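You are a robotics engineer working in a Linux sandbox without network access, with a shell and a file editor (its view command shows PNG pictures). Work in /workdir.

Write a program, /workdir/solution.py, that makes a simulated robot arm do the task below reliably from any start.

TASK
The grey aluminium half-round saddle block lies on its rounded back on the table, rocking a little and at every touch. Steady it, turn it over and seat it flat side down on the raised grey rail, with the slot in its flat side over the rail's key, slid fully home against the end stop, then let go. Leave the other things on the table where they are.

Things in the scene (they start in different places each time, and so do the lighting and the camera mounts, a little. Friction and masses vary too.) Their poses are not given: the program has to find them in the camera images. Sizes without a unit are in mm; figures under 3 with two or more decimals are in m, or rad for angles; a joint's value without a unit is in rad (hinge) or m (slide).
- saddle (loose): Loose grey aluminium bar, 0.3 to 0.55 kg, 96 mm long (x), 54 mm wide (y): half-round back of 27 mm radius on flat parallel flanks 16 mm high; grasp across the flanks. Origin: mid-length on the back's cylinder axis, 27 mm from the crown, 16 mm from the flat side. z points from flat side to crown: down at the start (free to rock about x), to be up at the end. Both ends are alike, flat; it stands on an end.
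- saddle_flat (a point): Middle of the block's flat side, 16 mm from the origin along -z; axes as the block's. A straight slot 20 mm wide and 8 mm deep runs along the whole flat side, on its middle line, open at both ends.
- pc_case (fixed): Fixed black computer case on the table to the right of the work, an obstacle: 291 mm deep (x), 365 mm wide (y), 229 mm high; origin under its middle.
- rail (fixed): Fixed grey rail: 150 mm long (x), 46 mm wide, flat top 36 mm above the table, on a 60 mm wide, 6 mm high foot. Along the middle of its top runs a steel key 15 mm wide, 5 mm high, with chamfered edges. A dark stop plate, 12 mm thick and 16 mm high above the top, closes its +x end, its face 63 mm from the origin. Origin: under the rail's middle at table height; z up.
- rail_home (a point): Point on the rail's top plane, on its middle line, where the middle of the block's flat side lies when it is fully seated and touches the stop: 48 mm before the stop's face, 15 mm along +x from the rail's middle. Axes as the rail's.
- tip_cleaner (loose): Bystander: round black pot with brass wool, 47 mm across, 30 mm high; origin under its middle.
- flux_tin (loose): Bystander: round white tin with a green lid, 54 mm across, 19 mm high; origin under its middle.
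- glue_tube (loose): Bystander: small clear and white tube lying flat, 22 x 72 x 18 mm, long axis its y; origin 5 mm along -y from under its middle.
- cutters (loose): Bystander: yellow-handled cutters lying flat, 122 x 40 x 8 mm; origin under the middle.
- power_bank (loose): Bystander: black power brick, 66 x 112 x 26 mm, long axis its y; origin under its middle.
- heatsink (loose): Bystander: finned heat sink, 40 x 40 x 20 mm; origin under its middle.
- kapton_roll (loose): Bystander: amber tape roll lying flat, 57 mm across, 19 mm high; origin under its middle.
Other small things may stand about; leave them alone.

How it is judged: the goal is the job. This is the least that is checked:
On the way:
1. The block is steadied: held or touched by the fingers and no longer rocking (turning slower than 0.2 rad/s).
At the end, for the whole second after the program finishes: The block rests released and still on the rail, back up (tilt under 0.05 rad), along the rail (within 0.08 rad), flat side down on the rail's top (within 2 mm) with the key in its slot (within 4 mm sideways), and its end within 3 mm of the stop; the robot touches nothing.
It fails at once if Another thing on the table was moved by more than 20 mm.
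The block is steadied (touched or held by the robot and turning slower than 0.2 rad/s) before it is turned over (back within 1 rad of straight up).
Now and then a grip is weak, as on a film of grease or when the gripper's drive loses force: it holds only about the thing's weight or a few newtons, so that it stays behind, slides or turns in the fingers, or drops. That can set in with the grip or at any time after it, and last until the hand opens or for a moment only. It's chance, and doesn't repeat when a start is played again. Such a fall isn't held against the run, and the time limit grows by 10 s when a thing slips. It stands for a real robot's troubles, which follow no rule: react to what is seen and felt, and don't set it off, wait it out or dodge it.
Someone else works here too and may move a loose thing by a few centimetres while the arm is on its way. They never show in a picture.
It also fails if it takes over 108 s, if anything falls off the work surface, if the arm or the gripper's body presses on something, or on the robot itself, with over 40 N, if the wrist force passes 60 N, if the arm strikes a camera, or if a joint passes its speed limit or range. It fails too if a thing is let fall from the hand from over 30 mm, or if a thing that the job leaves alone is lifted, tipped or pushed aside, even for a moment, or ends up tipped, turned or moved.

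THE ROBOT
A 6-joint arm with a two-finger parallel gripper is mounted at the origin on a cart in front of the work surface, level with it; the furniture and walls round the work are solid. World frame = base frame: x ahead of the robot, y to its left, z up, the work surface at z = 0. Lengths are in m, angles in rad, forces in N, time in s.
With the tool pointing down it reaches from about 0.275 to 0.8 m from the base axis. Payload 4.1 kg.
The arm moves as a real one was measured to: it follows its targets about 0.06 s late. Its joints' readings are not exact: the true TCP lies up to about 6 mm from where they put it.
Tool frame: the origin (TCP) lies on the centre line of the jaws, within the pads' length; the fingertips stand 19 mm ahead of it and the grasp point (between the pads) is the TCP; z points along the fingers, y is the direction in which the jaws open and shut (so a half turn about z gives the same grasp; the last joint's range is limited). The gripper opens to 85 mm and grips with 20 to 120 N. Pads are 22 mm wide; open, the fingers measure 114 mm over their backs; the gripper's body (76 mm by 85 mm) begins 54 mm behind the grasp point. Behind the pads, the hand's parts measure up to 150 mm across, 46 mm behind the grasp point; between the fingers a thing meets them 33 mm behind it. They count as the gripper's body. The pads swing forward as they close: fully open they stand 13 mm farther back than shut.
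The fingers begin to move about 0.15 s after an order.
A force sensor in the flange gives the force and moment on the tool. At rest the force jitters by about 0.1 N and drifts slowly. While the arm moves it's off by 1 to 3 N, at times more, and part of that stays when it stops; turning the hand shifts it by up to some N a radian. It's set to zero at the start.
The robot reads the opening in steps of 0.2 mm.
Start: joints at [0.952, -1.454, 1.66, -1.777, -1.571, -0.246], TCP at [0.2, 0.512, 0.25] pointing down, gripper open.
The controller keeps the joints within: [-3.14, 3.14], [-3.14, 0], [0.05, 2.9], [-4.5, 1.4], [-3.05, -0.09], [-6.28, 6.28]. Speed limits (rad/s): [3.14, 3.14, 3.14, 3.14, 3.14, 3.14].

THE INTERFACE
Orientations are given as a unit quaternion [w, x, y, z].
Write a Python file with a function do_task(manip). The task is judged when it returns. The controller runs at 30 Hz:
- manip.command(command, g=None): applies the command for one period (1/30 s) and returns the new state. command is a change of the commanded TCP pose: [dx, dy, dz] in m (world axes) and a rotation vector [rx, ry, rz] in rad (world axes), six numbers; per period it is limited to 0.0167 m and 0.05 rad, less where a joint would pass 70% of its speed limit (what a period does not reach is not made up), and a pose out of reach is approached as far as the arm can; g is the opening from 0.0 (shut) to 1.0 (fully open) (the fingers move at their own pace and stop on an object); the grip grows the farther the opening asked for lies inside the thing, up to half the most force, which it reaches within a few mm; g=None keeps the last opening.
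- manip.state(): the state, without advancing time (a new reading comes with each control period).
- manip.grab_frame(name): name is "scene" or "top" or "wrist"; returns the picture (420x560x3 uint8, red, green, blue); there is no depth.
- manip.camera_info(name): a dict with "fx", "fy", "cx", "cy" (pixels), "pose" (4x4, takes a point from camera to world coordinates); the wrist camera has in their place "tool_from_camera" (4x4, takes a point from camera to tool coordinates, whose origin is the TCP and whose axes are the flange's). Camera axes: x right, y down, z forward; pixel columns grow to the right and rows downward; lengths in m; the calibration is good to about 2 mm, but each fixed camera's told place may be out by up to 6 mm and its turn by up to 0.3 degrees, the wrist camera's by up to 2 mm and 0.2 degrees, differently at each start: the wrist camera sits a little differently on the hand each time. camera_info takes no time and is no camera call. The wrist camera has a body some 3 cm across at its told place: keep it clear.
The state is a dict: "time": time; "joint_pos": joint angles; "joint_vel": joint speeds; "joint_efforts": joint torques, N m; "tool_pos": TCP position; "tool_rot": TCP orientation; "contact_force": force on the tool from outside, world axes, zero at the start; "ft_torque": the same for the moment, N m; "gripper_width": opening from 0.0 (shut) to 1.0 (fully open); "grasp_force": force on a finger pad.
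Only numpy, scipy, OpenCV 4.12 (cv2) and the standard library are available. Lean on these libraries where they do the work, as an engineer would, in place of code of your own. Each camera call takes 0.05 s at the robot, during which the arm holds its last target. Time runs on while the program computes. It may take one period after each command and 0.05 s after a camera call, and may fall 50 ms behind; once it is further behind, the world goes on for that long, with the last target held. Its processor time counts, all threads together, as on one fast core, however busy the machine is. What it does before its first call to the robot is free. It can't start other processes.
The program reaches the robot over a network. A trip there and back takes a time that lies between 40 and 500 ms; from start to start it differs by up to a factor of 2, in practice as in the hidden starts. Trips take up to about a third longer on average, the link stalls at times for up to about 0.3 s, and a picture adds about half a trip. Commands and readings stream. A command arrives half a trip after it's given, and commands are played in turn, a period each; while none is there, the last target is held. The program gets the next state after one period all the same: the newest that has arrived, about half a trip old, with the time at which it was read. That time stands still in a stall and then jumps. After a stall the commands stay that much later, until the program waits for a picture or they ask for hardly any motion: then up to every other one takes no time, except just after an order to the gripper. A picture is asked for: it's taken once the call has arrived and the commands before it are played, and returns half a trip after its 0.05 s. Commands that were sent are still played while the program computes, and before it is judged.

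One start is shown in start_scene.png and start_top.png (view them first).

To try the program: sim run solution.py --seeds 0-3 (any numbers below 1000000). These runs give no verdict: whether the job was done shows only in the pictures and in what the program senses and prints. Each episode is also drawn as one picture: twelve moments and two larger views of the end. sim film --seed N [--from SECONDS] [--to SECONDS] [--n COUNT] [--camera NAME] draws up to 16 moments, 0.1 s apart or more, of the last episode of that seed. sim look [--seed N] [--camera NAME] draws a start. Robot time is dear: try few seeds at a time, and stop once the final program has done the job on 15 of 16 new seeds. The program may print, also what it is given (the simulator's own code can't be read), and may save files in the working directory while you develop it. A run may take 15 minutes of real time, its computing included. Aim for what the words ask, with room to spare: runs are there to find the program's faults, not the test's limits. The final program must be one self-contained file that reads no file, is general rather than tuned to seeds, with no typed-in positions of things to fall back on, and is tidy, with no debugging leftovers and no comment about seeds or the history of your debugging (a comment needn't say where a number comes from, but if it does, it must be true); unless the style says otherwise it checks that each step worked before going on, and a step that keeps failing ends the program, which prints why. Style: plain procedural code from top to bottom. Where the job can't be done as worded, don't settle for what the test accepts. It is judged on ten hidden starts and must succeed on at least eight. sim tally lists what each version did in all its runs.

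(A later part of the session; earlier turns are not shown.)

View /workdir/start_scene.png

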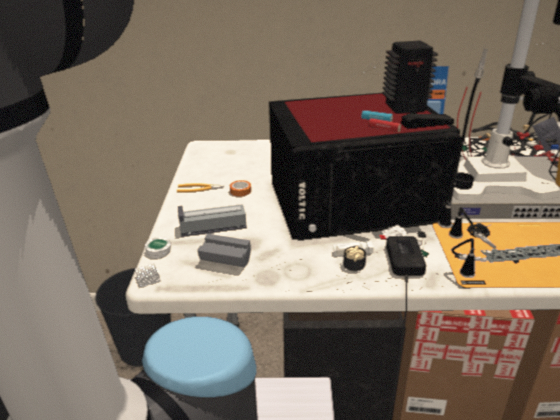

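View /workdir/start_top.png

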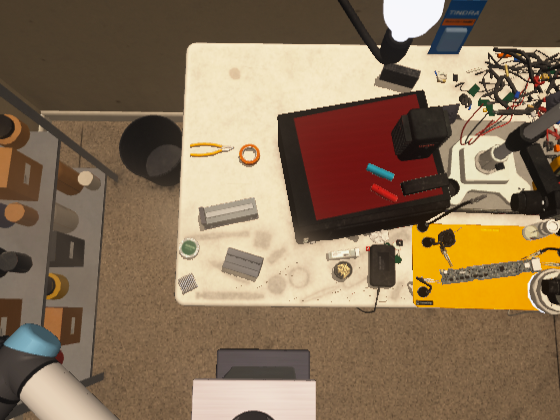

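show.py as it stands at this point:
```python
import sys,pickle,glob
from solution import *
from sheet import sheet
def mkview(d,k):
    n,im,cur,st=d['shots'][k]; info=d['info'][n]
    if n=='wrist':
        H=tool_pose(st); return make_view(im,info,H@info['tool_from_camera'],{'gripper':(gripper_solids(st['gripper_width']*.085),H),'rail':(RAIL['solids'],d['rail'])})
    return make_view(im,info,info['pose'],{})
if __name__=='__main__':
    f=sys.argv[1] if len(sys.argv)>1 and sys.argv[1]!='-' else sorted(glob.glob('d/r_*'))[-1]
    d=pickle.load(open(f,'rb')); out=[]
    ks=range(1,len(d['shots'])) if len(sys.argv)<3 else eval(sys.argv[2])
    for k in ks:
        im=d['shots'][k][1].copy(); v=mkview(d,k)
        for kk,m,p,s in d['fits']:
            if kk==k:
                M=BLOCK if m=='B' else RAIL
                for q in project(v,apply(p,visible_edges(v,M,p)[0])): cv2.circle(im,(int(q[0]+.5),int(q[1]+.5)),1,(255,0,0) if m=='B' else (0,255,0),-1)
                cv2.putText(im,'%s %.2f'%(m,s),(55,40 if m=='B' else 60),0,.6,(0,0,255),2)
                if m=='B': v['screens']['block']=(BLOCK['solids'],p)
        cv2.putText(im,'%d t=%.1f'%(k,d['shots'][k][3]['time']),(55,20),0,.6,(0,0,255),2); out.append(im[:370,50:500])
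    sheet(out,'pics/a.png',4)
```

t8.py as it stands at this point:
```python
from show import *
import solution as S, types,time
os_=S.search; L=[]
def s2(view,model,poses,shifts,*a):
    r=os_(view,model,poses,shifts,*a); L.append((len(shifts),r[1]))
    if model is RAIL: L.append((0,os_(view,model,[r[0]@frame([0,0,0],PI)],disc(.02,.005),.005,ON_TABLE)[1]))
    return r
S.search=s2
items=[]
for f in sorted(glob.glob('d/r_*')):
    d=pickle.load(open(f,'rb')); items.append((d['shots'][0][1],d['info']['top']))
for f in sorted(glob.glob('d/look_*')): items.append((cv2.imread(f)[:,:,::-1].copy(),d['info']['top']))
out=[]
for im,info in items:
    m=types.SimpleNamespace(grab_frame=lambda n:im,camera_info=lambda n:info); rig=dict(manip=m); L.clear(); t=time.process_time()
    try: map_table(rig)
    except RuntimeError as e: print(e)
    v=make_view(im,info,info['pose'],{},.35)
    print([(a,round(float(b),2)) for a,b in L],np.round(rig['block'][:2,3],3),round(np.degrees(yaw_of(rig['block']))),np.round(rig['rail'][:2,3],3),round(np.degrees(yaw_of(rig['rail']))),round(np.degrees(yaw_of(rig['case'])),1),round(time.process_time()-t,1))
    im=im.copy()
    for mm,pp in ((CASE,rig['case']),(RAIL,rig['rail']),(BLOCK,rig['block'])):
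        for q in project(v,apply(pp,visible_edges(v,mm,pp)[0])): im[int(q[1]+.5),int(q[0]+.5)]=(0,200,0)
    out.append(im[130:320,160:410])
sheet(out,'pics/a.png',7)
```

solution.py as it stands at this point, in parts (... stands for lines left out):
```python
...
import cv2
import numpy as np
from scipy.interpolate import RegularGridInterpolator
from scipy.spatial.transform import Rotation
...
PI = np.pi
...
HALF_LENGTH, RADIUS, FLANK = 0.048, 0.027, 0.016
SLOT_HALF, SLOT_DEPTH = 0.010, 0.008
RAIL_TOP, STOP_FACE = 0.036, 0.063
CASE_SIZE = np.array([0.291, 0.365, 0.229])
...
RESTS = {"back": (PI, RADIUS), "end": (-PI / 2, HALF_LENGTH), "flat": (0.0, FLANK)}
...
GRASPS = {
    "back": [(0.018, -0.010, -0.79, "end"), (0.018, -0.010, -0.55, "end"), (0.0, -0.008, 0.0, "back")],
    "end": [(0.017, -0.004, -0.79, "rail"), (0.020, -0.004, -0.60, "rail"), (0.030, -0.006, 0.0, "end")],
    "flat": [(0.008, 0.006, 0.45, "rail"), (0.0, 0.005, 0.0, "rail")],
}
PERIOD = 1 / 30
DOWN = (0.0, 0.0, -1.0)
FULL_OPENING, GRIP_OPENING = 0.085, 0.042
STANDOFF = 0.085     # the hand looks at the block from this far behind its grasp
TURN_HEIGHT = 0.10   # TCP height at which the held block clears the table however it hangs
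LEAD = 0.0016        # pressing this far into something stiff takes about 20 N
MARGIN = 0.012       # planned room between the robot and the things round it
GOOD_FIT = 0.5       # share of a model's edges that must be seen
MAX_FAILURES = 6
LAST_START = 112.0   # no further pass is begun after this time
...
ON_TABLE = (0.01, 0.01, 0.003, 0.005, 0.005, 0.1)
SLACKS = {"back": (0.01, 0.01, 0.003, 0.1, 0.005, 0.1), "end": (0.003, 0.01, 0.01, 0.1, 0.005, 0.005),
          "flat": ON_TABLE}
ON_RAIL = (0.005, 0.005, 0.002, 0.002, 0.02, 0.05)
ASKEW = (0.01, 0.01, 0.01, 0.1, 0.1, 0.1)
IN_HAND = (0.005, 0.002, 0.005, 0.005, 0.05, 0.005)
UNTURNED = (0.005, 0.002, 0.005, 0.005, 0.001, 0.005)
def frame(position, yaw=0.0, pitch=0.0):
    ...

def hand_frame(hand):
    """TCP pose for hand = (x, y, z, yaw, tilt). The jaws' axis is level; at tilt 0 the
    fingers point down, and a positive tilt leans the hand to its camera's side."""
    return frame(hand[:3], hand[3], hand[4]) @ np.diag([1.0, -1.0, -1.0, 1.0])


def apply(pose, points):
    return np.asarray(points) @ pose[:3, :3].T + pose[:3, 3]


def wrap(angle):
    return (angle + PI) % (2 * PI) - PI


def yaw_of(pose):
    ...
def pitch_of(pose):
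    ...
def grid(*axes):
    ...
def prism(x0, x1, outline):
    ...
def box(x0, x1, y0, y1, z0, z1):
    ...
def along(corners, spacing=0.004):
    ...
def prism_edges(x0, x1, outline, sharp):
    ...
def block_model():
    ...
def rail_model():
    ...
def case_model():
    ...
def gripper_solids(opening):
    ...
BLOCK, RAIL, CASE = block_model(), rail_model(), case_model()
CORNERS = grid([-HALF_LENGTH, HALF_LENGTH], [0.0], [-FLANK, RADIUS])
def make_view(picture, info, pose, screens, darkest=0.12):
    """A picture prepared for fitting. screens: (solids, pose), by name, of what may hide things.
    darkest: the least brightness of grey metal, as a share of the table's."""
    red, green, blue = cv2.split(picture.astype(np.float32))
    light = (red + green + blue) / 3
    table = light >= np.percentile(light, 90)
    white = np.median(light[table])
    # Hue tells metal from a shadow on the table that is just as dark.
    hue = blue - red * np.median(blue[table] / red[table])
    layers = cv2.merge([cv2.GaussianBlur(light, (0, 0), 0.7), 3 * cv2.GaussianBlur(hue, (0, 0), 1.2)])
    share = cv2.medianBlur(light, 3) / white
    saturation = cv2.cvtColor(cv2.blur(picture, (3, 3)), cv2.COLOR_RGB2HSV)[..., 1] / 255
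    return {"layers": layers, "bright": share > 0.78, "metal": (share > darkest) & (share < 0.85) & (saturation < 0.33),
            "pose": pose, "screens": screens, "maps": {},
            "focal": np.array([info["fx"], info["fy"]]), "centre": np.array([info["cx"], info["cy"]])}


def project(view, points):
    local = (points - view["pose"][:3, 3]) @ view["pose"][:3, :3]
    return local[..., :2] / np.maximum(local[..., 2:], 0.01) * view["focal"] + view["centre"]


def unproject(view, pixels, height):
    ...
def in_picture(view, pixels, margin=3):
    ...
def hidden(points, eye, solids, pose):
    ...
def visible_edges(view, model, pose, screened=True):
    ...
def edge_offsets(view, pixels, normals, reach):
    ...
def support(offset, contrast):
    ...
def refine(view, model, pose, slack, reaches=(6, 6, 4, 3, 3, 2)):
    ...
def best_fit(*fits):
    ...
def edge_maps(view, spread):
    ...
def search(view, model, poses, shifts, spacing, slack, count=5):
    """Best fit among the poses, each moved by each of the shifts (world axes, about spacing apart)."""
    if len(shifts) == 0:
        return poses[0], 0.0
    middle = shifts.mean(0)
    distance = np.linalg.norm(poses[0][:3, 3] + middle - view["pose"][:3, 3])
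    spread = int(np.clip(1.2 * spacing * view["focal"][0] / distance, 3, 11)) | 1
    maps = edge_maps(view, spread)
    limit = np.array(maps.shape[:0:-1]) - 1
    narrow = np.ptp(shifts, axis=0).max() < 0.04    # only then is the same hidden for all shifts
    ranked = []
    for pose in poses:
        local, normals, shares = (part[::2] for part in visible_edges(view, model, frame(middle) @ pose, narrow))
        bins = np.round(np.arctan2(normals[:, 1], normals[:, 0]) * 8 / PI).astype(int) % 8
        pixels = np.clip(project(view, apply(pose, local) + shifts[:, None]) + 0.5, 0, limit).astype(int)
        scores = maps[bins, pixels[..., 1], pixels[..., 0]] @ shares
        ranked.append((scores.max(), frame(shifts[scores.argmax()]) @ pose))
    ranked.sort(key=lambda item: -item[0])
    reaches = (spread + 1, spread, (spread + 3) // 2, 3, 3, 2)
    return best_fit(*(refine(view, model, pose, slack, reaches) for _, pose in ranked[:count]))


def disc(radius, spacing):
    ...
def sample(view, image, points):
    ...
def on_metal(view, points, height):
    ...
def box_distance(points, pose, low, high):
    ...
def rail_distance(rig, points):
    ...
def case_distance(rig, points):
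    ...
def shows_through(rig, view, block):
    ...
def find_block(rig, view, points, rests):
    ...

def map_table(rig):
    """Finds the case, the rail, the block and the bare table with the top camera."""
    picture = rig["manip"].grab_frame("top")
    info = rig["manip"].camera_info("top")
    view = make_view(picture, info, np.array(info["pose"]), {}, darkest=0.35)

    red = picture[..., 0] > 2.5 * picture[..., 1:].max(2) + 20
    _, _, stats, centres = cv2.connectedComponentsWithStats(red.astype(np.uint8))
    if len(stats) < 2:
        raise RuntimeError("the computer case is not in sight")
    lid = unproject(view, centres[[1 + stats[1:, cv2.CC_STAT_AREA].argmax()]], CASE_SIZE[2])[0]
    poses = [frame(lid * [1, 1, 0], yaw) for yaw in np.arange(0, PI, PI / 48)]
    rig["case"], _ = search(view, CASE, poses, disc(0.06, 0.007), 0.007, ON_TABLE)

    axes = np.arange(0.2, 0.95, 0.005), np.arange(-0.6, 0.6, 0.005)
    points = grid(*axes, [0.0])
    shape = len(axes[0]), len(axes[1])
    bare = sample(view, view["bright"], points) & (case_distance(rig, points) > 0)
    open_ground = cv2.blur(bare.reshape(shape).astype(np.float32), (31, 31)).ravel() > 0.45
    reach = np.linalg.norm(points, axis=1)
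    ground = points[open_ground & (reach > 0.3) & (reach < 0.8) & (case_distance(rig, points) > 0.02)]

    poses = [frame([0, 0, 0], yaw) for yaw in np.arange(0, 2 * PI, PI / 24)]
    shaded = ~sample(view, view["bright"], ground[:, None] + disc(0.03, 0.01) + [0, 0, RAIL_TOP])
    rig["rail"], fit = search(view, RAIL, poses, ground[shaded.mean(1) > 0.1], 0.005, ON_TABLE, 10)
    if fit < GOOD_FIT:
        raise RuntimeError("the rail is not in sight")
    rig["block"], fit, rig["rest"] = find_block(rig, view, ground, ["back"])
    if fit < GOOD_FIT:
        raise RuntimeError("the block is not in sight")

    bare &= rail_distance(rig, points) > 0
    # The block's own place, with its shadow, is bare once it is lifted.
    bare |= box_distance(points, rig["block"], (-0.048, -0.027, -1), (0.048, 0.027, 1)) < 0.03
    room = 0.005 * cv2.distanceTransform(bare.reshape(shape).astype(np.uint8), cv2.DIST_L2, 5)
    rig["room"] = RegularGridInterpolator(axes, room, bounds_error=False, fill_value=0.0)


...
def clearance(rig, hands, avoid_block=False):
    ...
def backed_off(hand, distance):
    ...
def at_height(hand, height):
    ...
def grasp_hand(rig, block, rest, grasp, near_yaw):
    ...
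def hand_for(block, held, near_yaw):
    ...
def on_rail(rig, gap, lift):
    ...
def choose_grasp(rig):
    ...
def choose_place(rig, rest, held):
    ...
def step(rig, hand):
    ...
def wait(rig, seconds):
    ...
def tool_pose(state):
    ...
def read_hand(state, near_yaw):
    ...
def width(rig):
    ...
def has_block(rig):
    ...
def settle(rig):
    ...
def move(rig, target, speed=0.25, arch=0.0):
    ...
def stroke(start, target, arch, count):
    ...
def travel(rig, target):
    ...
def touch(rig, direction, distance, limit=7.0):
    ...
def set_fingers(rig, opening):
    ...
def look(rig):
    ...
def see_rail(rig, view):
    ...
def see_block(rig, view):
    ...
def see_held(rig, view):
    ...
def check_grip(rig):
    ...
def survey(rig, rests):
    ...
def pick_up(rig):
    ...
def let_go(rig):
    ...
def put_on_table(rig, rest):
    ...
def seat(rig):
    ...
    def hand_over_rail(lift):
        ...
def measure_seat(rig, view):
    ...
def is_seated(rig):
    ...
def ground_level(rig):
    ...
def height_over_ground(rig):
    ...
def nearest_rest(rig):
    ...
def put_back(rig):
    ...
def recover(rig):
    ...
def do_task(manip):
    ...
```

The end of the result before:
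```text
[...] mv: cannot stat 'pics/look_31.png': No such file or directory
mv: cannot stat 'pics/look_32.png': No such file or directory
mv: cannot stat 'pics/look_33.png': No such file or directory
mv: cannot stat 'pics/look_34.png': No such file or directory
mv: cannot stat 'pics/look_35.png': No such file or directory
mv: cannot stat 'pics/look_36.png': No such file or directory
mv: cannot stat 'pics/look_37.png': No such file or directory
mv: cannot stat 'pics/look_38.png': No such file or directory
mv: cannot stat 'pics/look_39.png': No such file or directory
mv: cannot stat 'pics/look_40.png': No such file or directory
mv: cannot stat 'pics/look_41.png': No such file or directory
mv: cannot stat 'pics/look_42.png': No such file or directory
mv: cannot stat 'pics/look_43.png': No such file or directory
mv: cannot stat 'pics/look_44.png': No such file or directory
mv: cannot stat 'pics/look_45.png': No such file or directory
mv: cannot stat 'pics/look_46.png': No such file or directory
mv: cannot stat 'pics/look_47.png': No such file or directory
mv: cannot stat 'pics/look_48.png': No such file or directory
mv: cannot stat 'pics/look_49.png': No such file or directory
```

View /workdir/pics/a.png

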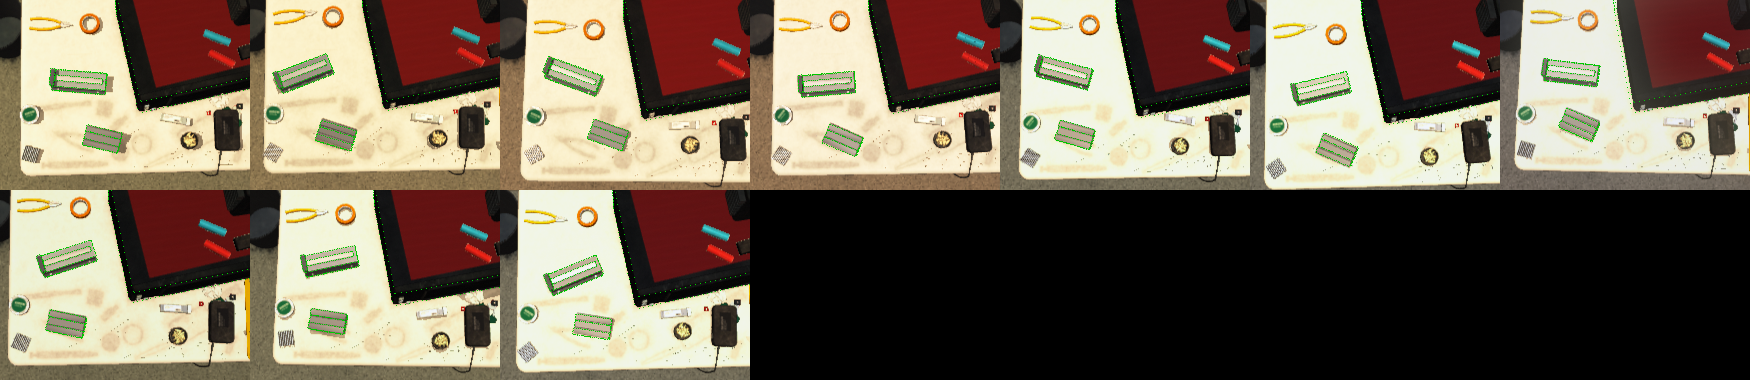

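```bash
cd /workdir; ls pics | head -60 | tr '\n' ' '; sim look --seed 20 --camera top; python3 - <<'E'
s=open('solution.py').read()
def sub(a,b):
    global s
    assert s.count(a)==1,(a,s.count(a)); s=s.replace(a,b)
sub('''def apply(pose, points):
    return np.asarray(points) @ pose[:3, :3].T + pose[:3, 3]''','''def apply(pose, points):
    # einsum stays on one thread, where a large matrix product would not.
    return np.einsum("ij,...j->...i", pose[:3, :3], points) + pose[:3, 3]''')
sub('''    local = (points - view["pose"][:3, 3]) @ view["pose"][:3, :3]
    return local[..., :2] / np.maximum(local[..., 2:], 0.01) * view["focal"] + view["centre"]''','''    local = apply(view["inverse"], points)
    return local[..., :2] / np.maximum(local[..., 2:], 0.01) * view["focal"] + view["centre"]''')
sub('''"pose": pose, "screens"''','''"pose": pose, "inverse": np.linalg.inv(pose), "screens"''')
sub('''        pixels = np.clip(project(view, apply(pose, local) + shifts[:, None]) + 0.5, 0, limit).astype(int)
        scores = maps[bins, pixels[..., 1], pixels[..., 0]] @ shares
''','''        x, y, z = apply(view["inverse"] @ pose, local).T.astype(np.float32)[:, None] + moves
        columns = np.clip(x / z * fx + cx, 0, maps.shape[2] - 1).astype(np.int32)
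        rows = np.clip(y / z * fy + cy, 0, maps.shape[1] - 1).astype(np.int32)
        scores = np.einsum("ij,j->i", maps[bins, rows, columns], shares)
''')
sub('''    limit = np.array(maps.shape[:0:-1]) - 1
''','''    fx, fy, cx, cy = np.r_[view["focal"], view["centre"] + 0.5].astype(np.float32)
    moves = np.einsum("ij,nj->in", view["inverse"][:3, :3], shifts).astype(np.float32)[..., None]
''')
sub("picture[..., 0] > 2.5 * picture[..., 1:].max(2) + 20","picture[..., 0] > 1.6 * picture[..., 1:].max(2) + 10")
sub('''    rig["case"], _ = search(view, CASE, poses, disc(0.06, 0.007), 0.007, ON_TABLE)
''','''    rig["case"], fit = search(view, CASE, poses, disc(0.07, 0.007), 0.007, ON_TABLE)
    if fit < GOOD_FIT - 0.1:
        raise RuntimeError("the computer case is not in sight")
''')
sub('''    poses = [frame([0, 0, 0], yaw) for yaw in np.arange(0, 2 * PI, PI / 24)]
    shaded = ~sample(view, view["bright"], ground[:, None] + disc(0.03, 0.01) + [0, 0, RAIL_TOP])
    rig["rail"], fit = search(view, RAIL, poses, ground[shaded.mean(1) > 0.1], 0.005, ON_TABLE, 10)
''','''    poses = [frame([0, 0, 0], yaw) for yaw in np.arange(0, PI, PI / 32)]
    grey = sample(view, view["metal"], ground[:, None] + disc(0.03, 0.01) + [0, 0, RAIL_TOP]).mean(1)
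    rail, _ = search(view, RAIL, poses, ground[grey > 0.1], 0.005, ON_TABLE, 10)
    # The stop is the darker end.
    plate = grid([0.064, 0.067, 0.07], np.linspace(-0.014, 0.014, 5), [0.048])
    ends = [rail, rail @ frame([0, 0, 0], PI)]
    rail = min(ends, key=lambda end: sample(view, view["layers"][..., 0], apply(end, plate)).mean())
    rig["rail"], fit = search(view, RAIL, [rail], disc(0.012, 0.002), 0.002, ON_TABLE)
''')
open('solution.py','w').write(s)
t=open('t8.py').read()
t=t.replace("    if model is RAIL: L.append","    if 0: L.append").replace("    im=im.copy()","    plate = grid([0.064, 0.067, 0.07], np.linspace(-0.014, 0.014, 5), [0.048]); print('     ',[int(sample(v,v['layers'][...,0],apply(e,plate)).mean()) for e in (rig['rail'],rig['rail']@frame([0,0,0],PI))],end='')\n    im=im.copy()")
open('t8.py','w').write(t)
E
```

```text
a.png b.png film_14_4.png film_14_5.png film_14_6.png film_14_7.png film_14_8.png film_14_9.png film_3_1.png film_3_2.png film_4_2.png film_6_0.png film_6_1.png film_8_0.png film_8_3.png look_1.png look_10.png look_11.png look_12.png look_13.png look_14.png look_15.png look_16.png look_17.png look_18.png look_19.png look_2.png look_20.png look_21.png look_22.png look_23.png look_24.png look_25.png look_26.png look_27.png look_28.png look_29.png look_3.png look_30.png look_31.png look_32.png look_33.png look_4.png look_5.png look_6.png look_7.png look_8.png look_9.png part_0_2.png part_1_0.png part_2_1.png q0.png q1.png picture: /workdir/pics/look_34.png
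```

```bash
cd /workdir; for i in $(seq 4 33); do mv pics/look_$i.png d/; done; python3 t8.py
```

View /workdir/pics/a.png

```text
[(317, 0.76), (2307, 0.93), (113, 0.92), (160, 0.89)] [ 0.435 -0.007] 75 [0.598 0.056] 84 10.7 0.7
      [83, 166][(317, 0.75), (2323, 0.95), (113, 0.95), (164, 0.76)] [0.429 0.028] 72 [0.601 0.114] 110 10.9 0.6
      [93, 153][(317, 0.75), (2220, 0.9), (113, 0.89), (155, 0.85)] [ 0.462 -0.015] 71 [0.622 0.079] 70 10.7 0.6
      [78, 174][(317, 0.75), (2349, 0.93), (113, 0.93), (162, 0.87)] [0.428 0.015] 67 [0.585 0.057] 94 10.9 0.6
      [84, 177][(317, 0.74), (2393, 0.95), (113, 0.95), (175, 0.89)] [0.453 0.061] 73 [0.629 0.092] 74 10.8 0.7
      [83, 177][(317, 0.73), (2358, 0.95), (113, 0.95), (172, 0.83)] [0.431 0.022] 65 [0.599 0.061] 102 10.7 0.7
      [98, 196][(317, 0.72), (2812, 0.91), (113, 0.91), (187, 0.75)] [0.461 0.039] 67 [0.608 0.068] 85 10.9 0.7
      [106, 193][(317, 0.75), (2644, 0.94), (113, 0.94), (197, 0.87)] [0.445 0.06 ] 77 [0.624 0.059] 108 11.0 0.7
      [89, 171][(317, 0.76), (2619, 0.94), (113, 0.94), (200, 0.87)] [0.46  0.069] 81 [0.631 0.068] 103 10.7 0.7
      [101, 183][(317, 0.77), (2564, 0.96), (113, 0.96), (198, 0.81)] [0.451 0.007] 80 [0.597 0.056] 111 10.8 0.7
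      [92, 177][(317, 0.67), (2619, 0.94), (113, 0.94), (191, 0.89)] [0.46  0.032] 63 [0.609 0.057] 98 10.1 0.7
      [99, 154][(317, 0.61), (2457, 0.95), (113, 0.95), (181, 0.82)] [0.484 0.069] 64 [0.641 0.071] 79 8.0 0.7
      [83, 162][(317, 0.82), (2949, 0.94), (113, 0.94), (216, 0.87)] [0.439 0.081] 64 [0.621 0.095] 105 10.8 0.7
      [91, 170][(317, 0.76), (2030, 0.96), (113, 0.96), (162, 0.92)] [ 0.42  -0.029] 69 [0.574 0.067] 78 9.6 0.7
      [84, 151][(317, 0.75), (3564, 0.96), (113, 0.96), (237, 0.92)] [0.474 0.033] 62 [0.651 0.042] 106 8.4 0.8
      [93, 168][(317, 0.74), (2703, 0.89), (113, 0.88), (191, 0.91)] [ 0.466 -0.017] 66 [0.639 0.049] 87 9.3 0.7
      [96, 184][(317, 0.76), (2745, 0.94), (113, 0.94), (167, 0.88)] [0.458 0.078] 75 [0.594 0.085] 80 9.6 0.7
      [96, 196][(317, 0.69), (3073, 0.92), (113, 0.92), (201, 0.85)] [ 0.428 -0.006] 73 [0.586 0.059] 78 10.3 0.8
      [103, 191][(317, 0.73), (2525, 0.89), (113, 0.9), (201, 0.75)] [0.478 0.01 ] 72 [0.625 0.099] 95 11.3 0.7
      [109, 170][(317, 0.74), (2702, 0.92), (113, 0.92), (185, 0.86)] [ 0.433 -0.023] 79 [0.605 0.073] 109 9.2 0.7
      [109, 179][(317, 0.63), (2671, 0.92), (113, 0.94), (189, 0.79)] [ 0.452 -0.012] 60 [0.608 0.053] 73 10.0 0.7
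      [100, 173][(317, 0.75), (2462, 0.88), (113, 0.88), (162, 0.85)] [0.438 0.014] 60 [0.618 0.07 ] 97 8.2 0.7
      [92, 171][(317, 0.63), (2702, 0.91), (113, 0.91), (192, 0.86)] [ 0.451 -0.017] 77 [0.583 0.086] 82 8.2 0.7
      [92, 187][(317, 0.69), (2511, 0.92), (113, 0.92), (175, 0.75)] [0.468 0.036] 62 [0.625 0.059] 81 10.9 0.7
      [80, 178][(317, 0.64), (2573, 0.92), (113, 0.92), (181, 0.84)] [0.441 0.056] 75 [0.628 0.081] 84 9.7 0.7
      [89, 170][(317, 0.71), (2265, 0.93), (113, 0.93), (168, 0.83)] [0.443 0.01 ] 74 [0.617 0.086] 103 9.3 0.6
      [91, 181][(317, 0.73), (2810, 0.83), (113, 0.83), (202, 0.86)] [0.435 0.087] 72 [0.623 0.069] 93 4.3 0.7
      [116, 194][(317, 0.8), (2512, 0.96), (113, 0.96), (184, 0.82)] [ 0.458 -0.011] 68 [0.626 0.041] 105 10.9 0.7
      [96, 170][(317, 0.77), (2399, 0.98), (113, 0.98), (164, 0.94)] [0.444 0.015] 63 [0.608 0.067] 104 10.4 0.7
      [73, 146][(317, 0.78), (3211, 0.95), (113, 0.94), (185, 0.91)] [0.438 0.052] 73 [0.601 0.077] 103 10.0 0.7
      [73, 130][(317, 0.81), (2812, 0.94), (113, 0.92), (182, 0.81)] [ 0.46  -0.031] 83 [0.609 0.059] 75 10.2 0.7
      [103, 173][(317, 0.66), (2689, 0.9), (113, 0.9), (217, 0.84)] [ 0.473 -0.016] 83 [0.63  0.077] 72 10.9 0.7
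      [74, 176][(317, 0.73), (2017, 0.94), (113, 0.94), (159, 0.93)] [ 0.422 -0.003] 84 [0.575 0.07 ] 80 10.8 0.6
      [90, 164][(317, 0.71), (3150, 0.96), (113, 0.96), (206, 0.92)] [ 0.454 -0.037] 82 [0.608 0.062] 92 7.7 0.8
      [89, 151][(317, 0.76), (3337, 0.89), (113, 0.88), (246, 0.86)] [ 0.45  -0.011] 84 [0.603 0.082] 91 10.8 0.8
      [77, 146][(317, 0.69), (2853, 0.93), (113, 0.93), (192, 0.73)] [0.424 0.057] 79 [0.616 0.058] 65 8.0 0.7
      [111, 170][(317, 0.66), (2395, 0.9), (113, 0.9), (162, 0.8)] [0.425 0.046] 62 [0.587 0.055] 91 9.3 0.6
      [93, 181][(317, 0.69), (3043, 0.95), (113, 0.95), (186, 0.88)] [0.474 0.078] 65 [0.639 0.095] 69 7.6 0.8
      [60, 133][(317, 0.79), (2805, 0.93), (113, 0.93), (198, 0.89)] [ 0.465 -0.015] 80 [0.622 0.041] 89 9.5 0.7
      [110, 196][(317, 0.58), (3700, 0.95), (113, 0.95), (378, 0.92)] [0.481 0.046] 72 [0.649 0.1  ] 107 8.9 0.8
      [94, 170]
```

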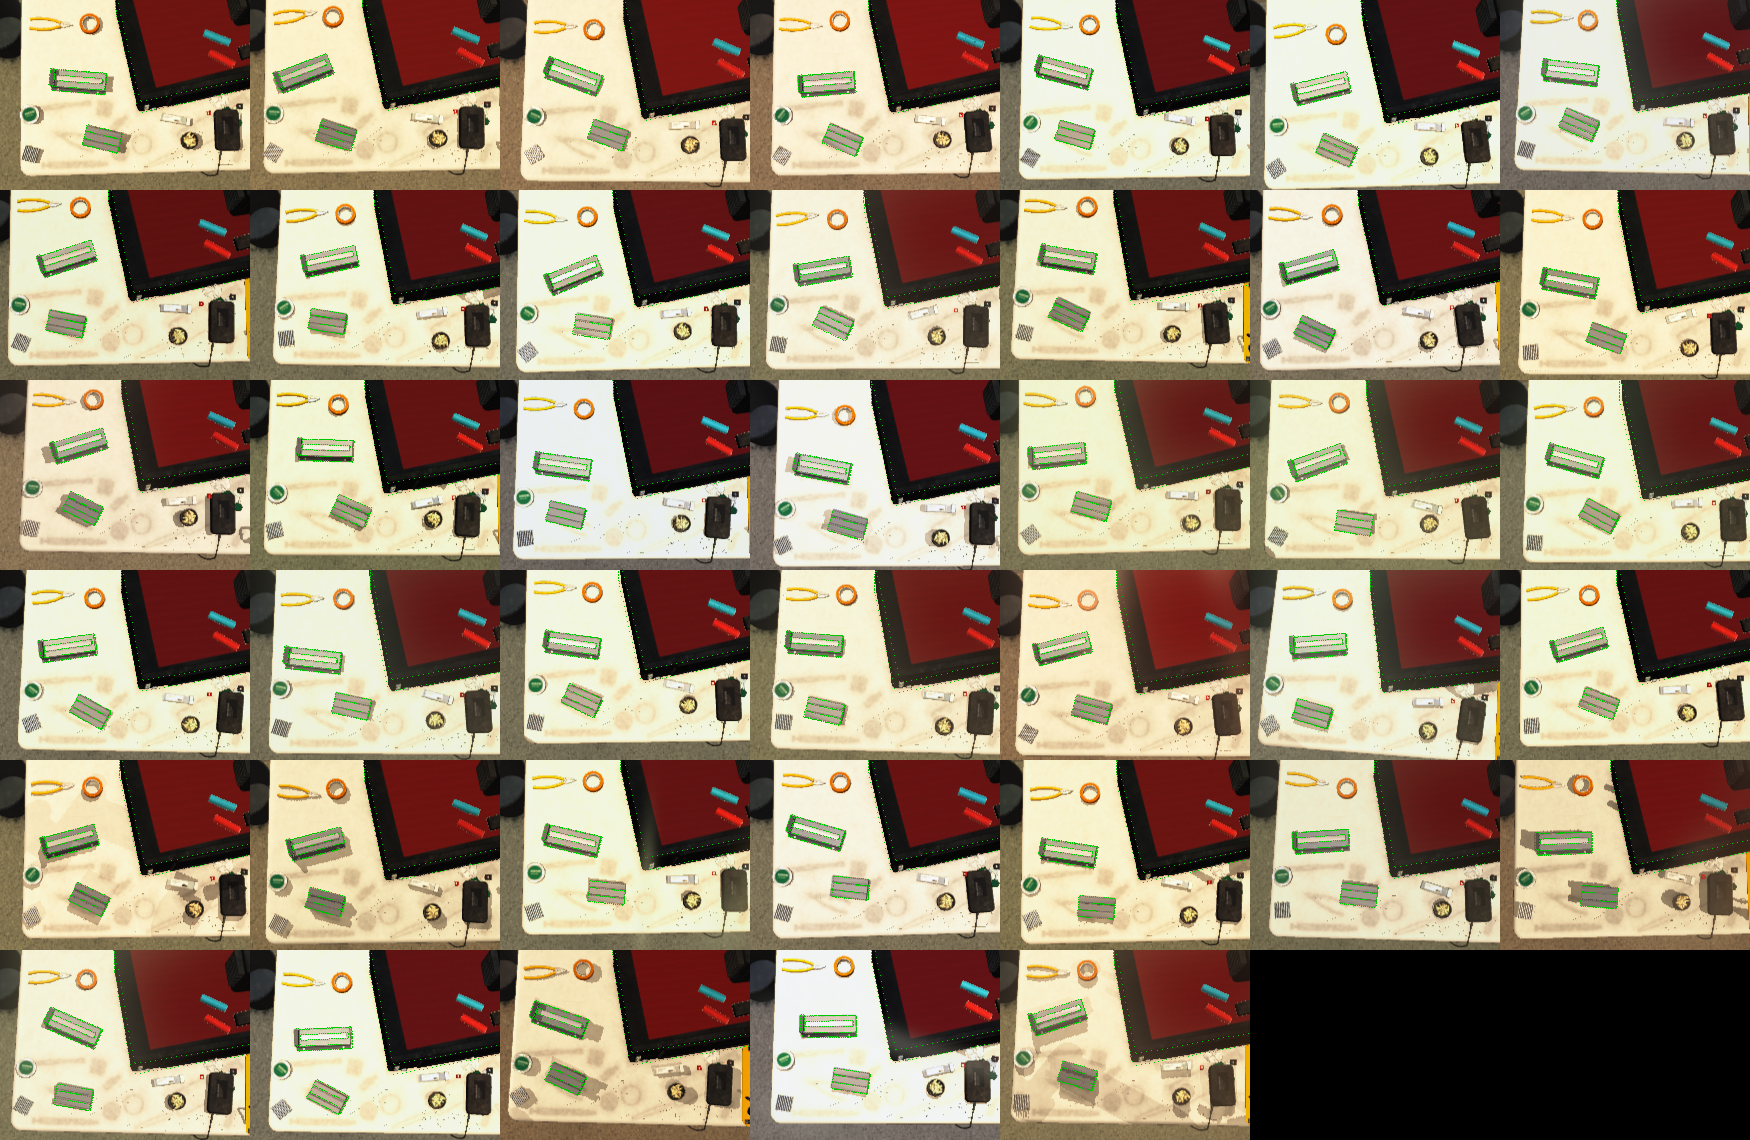

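```bash
cd /workdir; cat > t9.py <<'E'
from show import *
import types
items=[]
for f in sorted(glob.glob('d/r_*')):
    d=pickle.load(open(f,'rb'))
for f in sorted(glob.glob('d/look_*')): items.append((f,cv2.imread(f)[:,:,::-1].copy(),d['info']['top']))
out=[]
for f,im,info in items:
    m=types.SimpleNamespace(grab_frame=lambda n:im,camera_info=lambda n:info); rig=dict(manip=m,camera=d['info']['wrist'],hand=np.array([.44,0,.17,1.2,0]))
    map_table(rig); v=make_view(im,info,info['pose'],{},.35)
    light=im.mean(2); white=np.median(light[light>=np.percentile(light,90)])
    body = apply(rig['block'], grid(np.linspace(-0.04, 0.04, 9), np.linspace(-0.02, 0.02, 5), [-0.012]))
    sat=cv2.cvtColor(cv2.blur(im, (3, 3)), cv2.COLOR_RGB2HSV)[..., 1] / 255
    o='%s seed %d share %.2f sat %.2f'%(f,int(f[7:-4])+16,np.median(sample(v,light,body))/white,np.median(sample(v,sat,body)))
    try:
        gr=choose_grasp(rig); h=grasp_hand(rig,rig['block'],'back',gr,1.2); rig['hand']=h; held=np.linalg.inv(hand_frame(h))@frame(rig['block'][:3,3],h[3],pitch_of(rig['block']))
        p=choose_place(rig,'end',held); h2=hand_for(p,held,h[3]); h3=grasp_hand(rig,p,'end',GRASPS['end'][0],h2[3]); h4=hand_for(on_rail(rig,0,0),np.linalg.inv(hand_frame(h3))@p,h3[3])
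        print(o,gr[2],np.round([h[3],h2[3],h4[3]],1),np.round(p[:2,3],2),'room',rig['room'](p[:2,3]).round(3),clearance(rig,[h,h2,h3,h4]).round(3))
    except RuntimeError as e: print(o,e)
    g=grid(np.arange(.75,.3,-.002),np.arange(.3,-.25,-.002)); r=rig['room'](g).reshape(225,-1)
    out.append(cv2.applyColorMap((r/.13*255).clip(0,255).astype(np.uint8),cv2.COLORMAP_JET))
sheet(out,'pics/a.png',6)
E
python3 t9.py
```

View /workdir/pics/a.png

```text
d/look_10.png seed 26 share 0.73 sat 0.15 -0.79 [4.2 3.9 1.7] [0.47 0.03] room [0.117] [0.031 0.037 0.043 0.018]
d/look_11.png seed 27 share 0.56 sat 0.20 -0.79 [4.3 3.9 1.4] [0.49 0.07] room [0.116] [0.033 0.049 0.047 0.018]
d/look_12.png seed 28 share 0.59 sat 0.10 -0.79 [4.3 3.9 1.8] [0.49 0.06] room [0.112] [0.035 0.046 0.046 0.018]
d/look_13.png seed 29 share 0.62 sat 0.22 -0.79 [-1.9  1.2  1.4] [0.43 0.05] room [0.101] [0.023 0.057 0.052 0.018]
d/look_14.png seed 30 share 0.56 sat 0.16 -0.79 [4.2 3.9 1.9] [0.48 0.05] room [0.114] [0.032 0.044 0.045 0.018]
d/look_15.png seed 31 share 0.65 sat 0.21 -0.79 [4.3 3.9 1.5] [0.47 0.02] room [0.123] [0.027 0.036 0.042 0.018]
d/look_16.png seed 32 share 0.67 sat 0.11 -0.79 [-1.8  1.2  1.4] [0.44 0.08] room [0.101] [0.029 0.059 0.049 0.018]
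d/look_17.png seed 33 share 0.61 sat 0.08 -0.79 [-1.9  1.2  1.4] [0.43 0.05] room [0.104] [0.022 0.06  0.039 0.018]
d/look_18.png seed 34 share 0.67 sat 0.24 -0.79 [-1.9 -2.4 -4.6] [0.48 0.03] room [0.121] [0.024 0.05  0.043 0.018]
d/look_19.png seed 35 share 0.73 sat 0.22 -0.79 [-1.8 -2.4 -4.4] [0.46 0.01] room [0.117] [0.018 0.031 0.041 0.018]
d/look_20.png seed 36 share 0.65 sat 0.23 -0.79 [4.2 3.9 1.3] [0.46 0.  ] room [0.104] [0.03  0.036 0.04  0.018]
d/look_21.png seed 37 share 0.66 sat 0.20 -0.79 [4.2 3.9 1.7] [0.47 0.03] room [0.12] [0.032 0.035 0.043 0.018]
d/look_22.png seed 38 share 0.68 sat 0.19 -0.79 [-1.8  1.2  1.4] [0.44 0.04] room [0.105] [0.019 0.056 0.051 0.018]
d/look_23.png seed 39 share 0.70 sat 0.22 -0.79 [4.2 3.9 1.4] [0.48 0.03] room [0.111] [0.032 0.043 0.043 0.018]
d/look_24.png seed 40 share 0.69 sat 0.19 -0.79 [-1.8 -2.4 -4.8] [0.49 0.03] room [0.109] [0.027 0.052 0.043 0.018]
d/look_25.png seed 41 share 0.66 sat 0.23 -0.79 [-1.9 -2.4 -4.5] [0.47 0.03] room [0.129] [0.023 0.036 0.043 0.018]
d/look_26.png seed 42 share 0.67 sat 0.16 -0.79 [-1.9 -2.4 -4.7] [0.48 0.06] room [0.112] [0.028 0.038 0.047 0.018]
d/look_27.png seed 43 share 0.69 sat 0.23 -0.79 [4.3 3.9 1.8] [0.46 0.01] room [0.115] [0.025 0.042 0.04  0.018]
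d/look_28.png seed 44 share 0.55 sat 0.22 -0.79 [4.2 3.9 1.8] [0.47 0.01] room [0.106] [0.031 0.043 0.041 0.018]
d/look_29.png seed 45 share 0.50 sat 0.20 -0.79 [-1.9  1.2  1.8] [0.44 0.07] room [0.082] [0.028 0.056 0.038 0.018]
d/look_30.png seed 46 share 0.67 sat 0.24 -0.79 [-1.7  0.8  1.3] [ 0.46 -0.01] room [0.103] [0.018 0.041 0.043 0.018]
d/look_31.png seed 47 share 0.67 sat 0.14 -0.79 [-1.7  0.8  1.3] [0.48 0.  ] room [0.112] [0.018 0.043 0.043 0.018]
d/look_32.png seed 48 share 0.57 sat 0.23 -0.79 [-1.7  1.2  1.4] [0.42 0.03] room [0.094] [0.018 0.058 0.057 0.018]
d/look_33.png seed 49 share 0.65 sat 0.15 -0.79 [-1.7 -2.4 -4.7] [0.46 0.  ] room [0.116] [0.018 0.037 0.04  0.018]
d/look_4.png seed 20 share 0.55 sat 0.18 -0.79 [-1.7  1.2  1.6] [ 0.43 -0.01] room [0.083] [0.018 0.05  0.026 0.018]
d/look_5.png seed 21 share 0.63 sat 0.19 -0.79 [-1.8  0.8  1.1] [0.47 0.05] room [0.105] [0.025 0.049 0.033 0.018]
d/look_6.png seed 22 share 0.72 sat 0.23 -0.79 [4.2 1.2 1.6] [0.43 0.04] room [0.104] [0.034 0.059 0.04  0.018]
d/look_7.png seed 23 share 0.53 sat 0.22 -0.79 [4.3 3.9 1.2] [0.5  0.07] room [0.076] [0.031 0.051 0.043 0.018]
d/look_8.png seed 24 share 0.70 sat 0.18 -0.79 [-1.8 -2.4 -4.7] [0.47 0.  ] room [0.114] [0.018 0.045 0.04  0.018]
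d/look_9.png seed 25 share 0.48 sat 0.24 -0.55 [-1.9 -2.4 -4.4] [0.49 0.02] room [0.061] [0.012 0.027 0.042 0.017]
```

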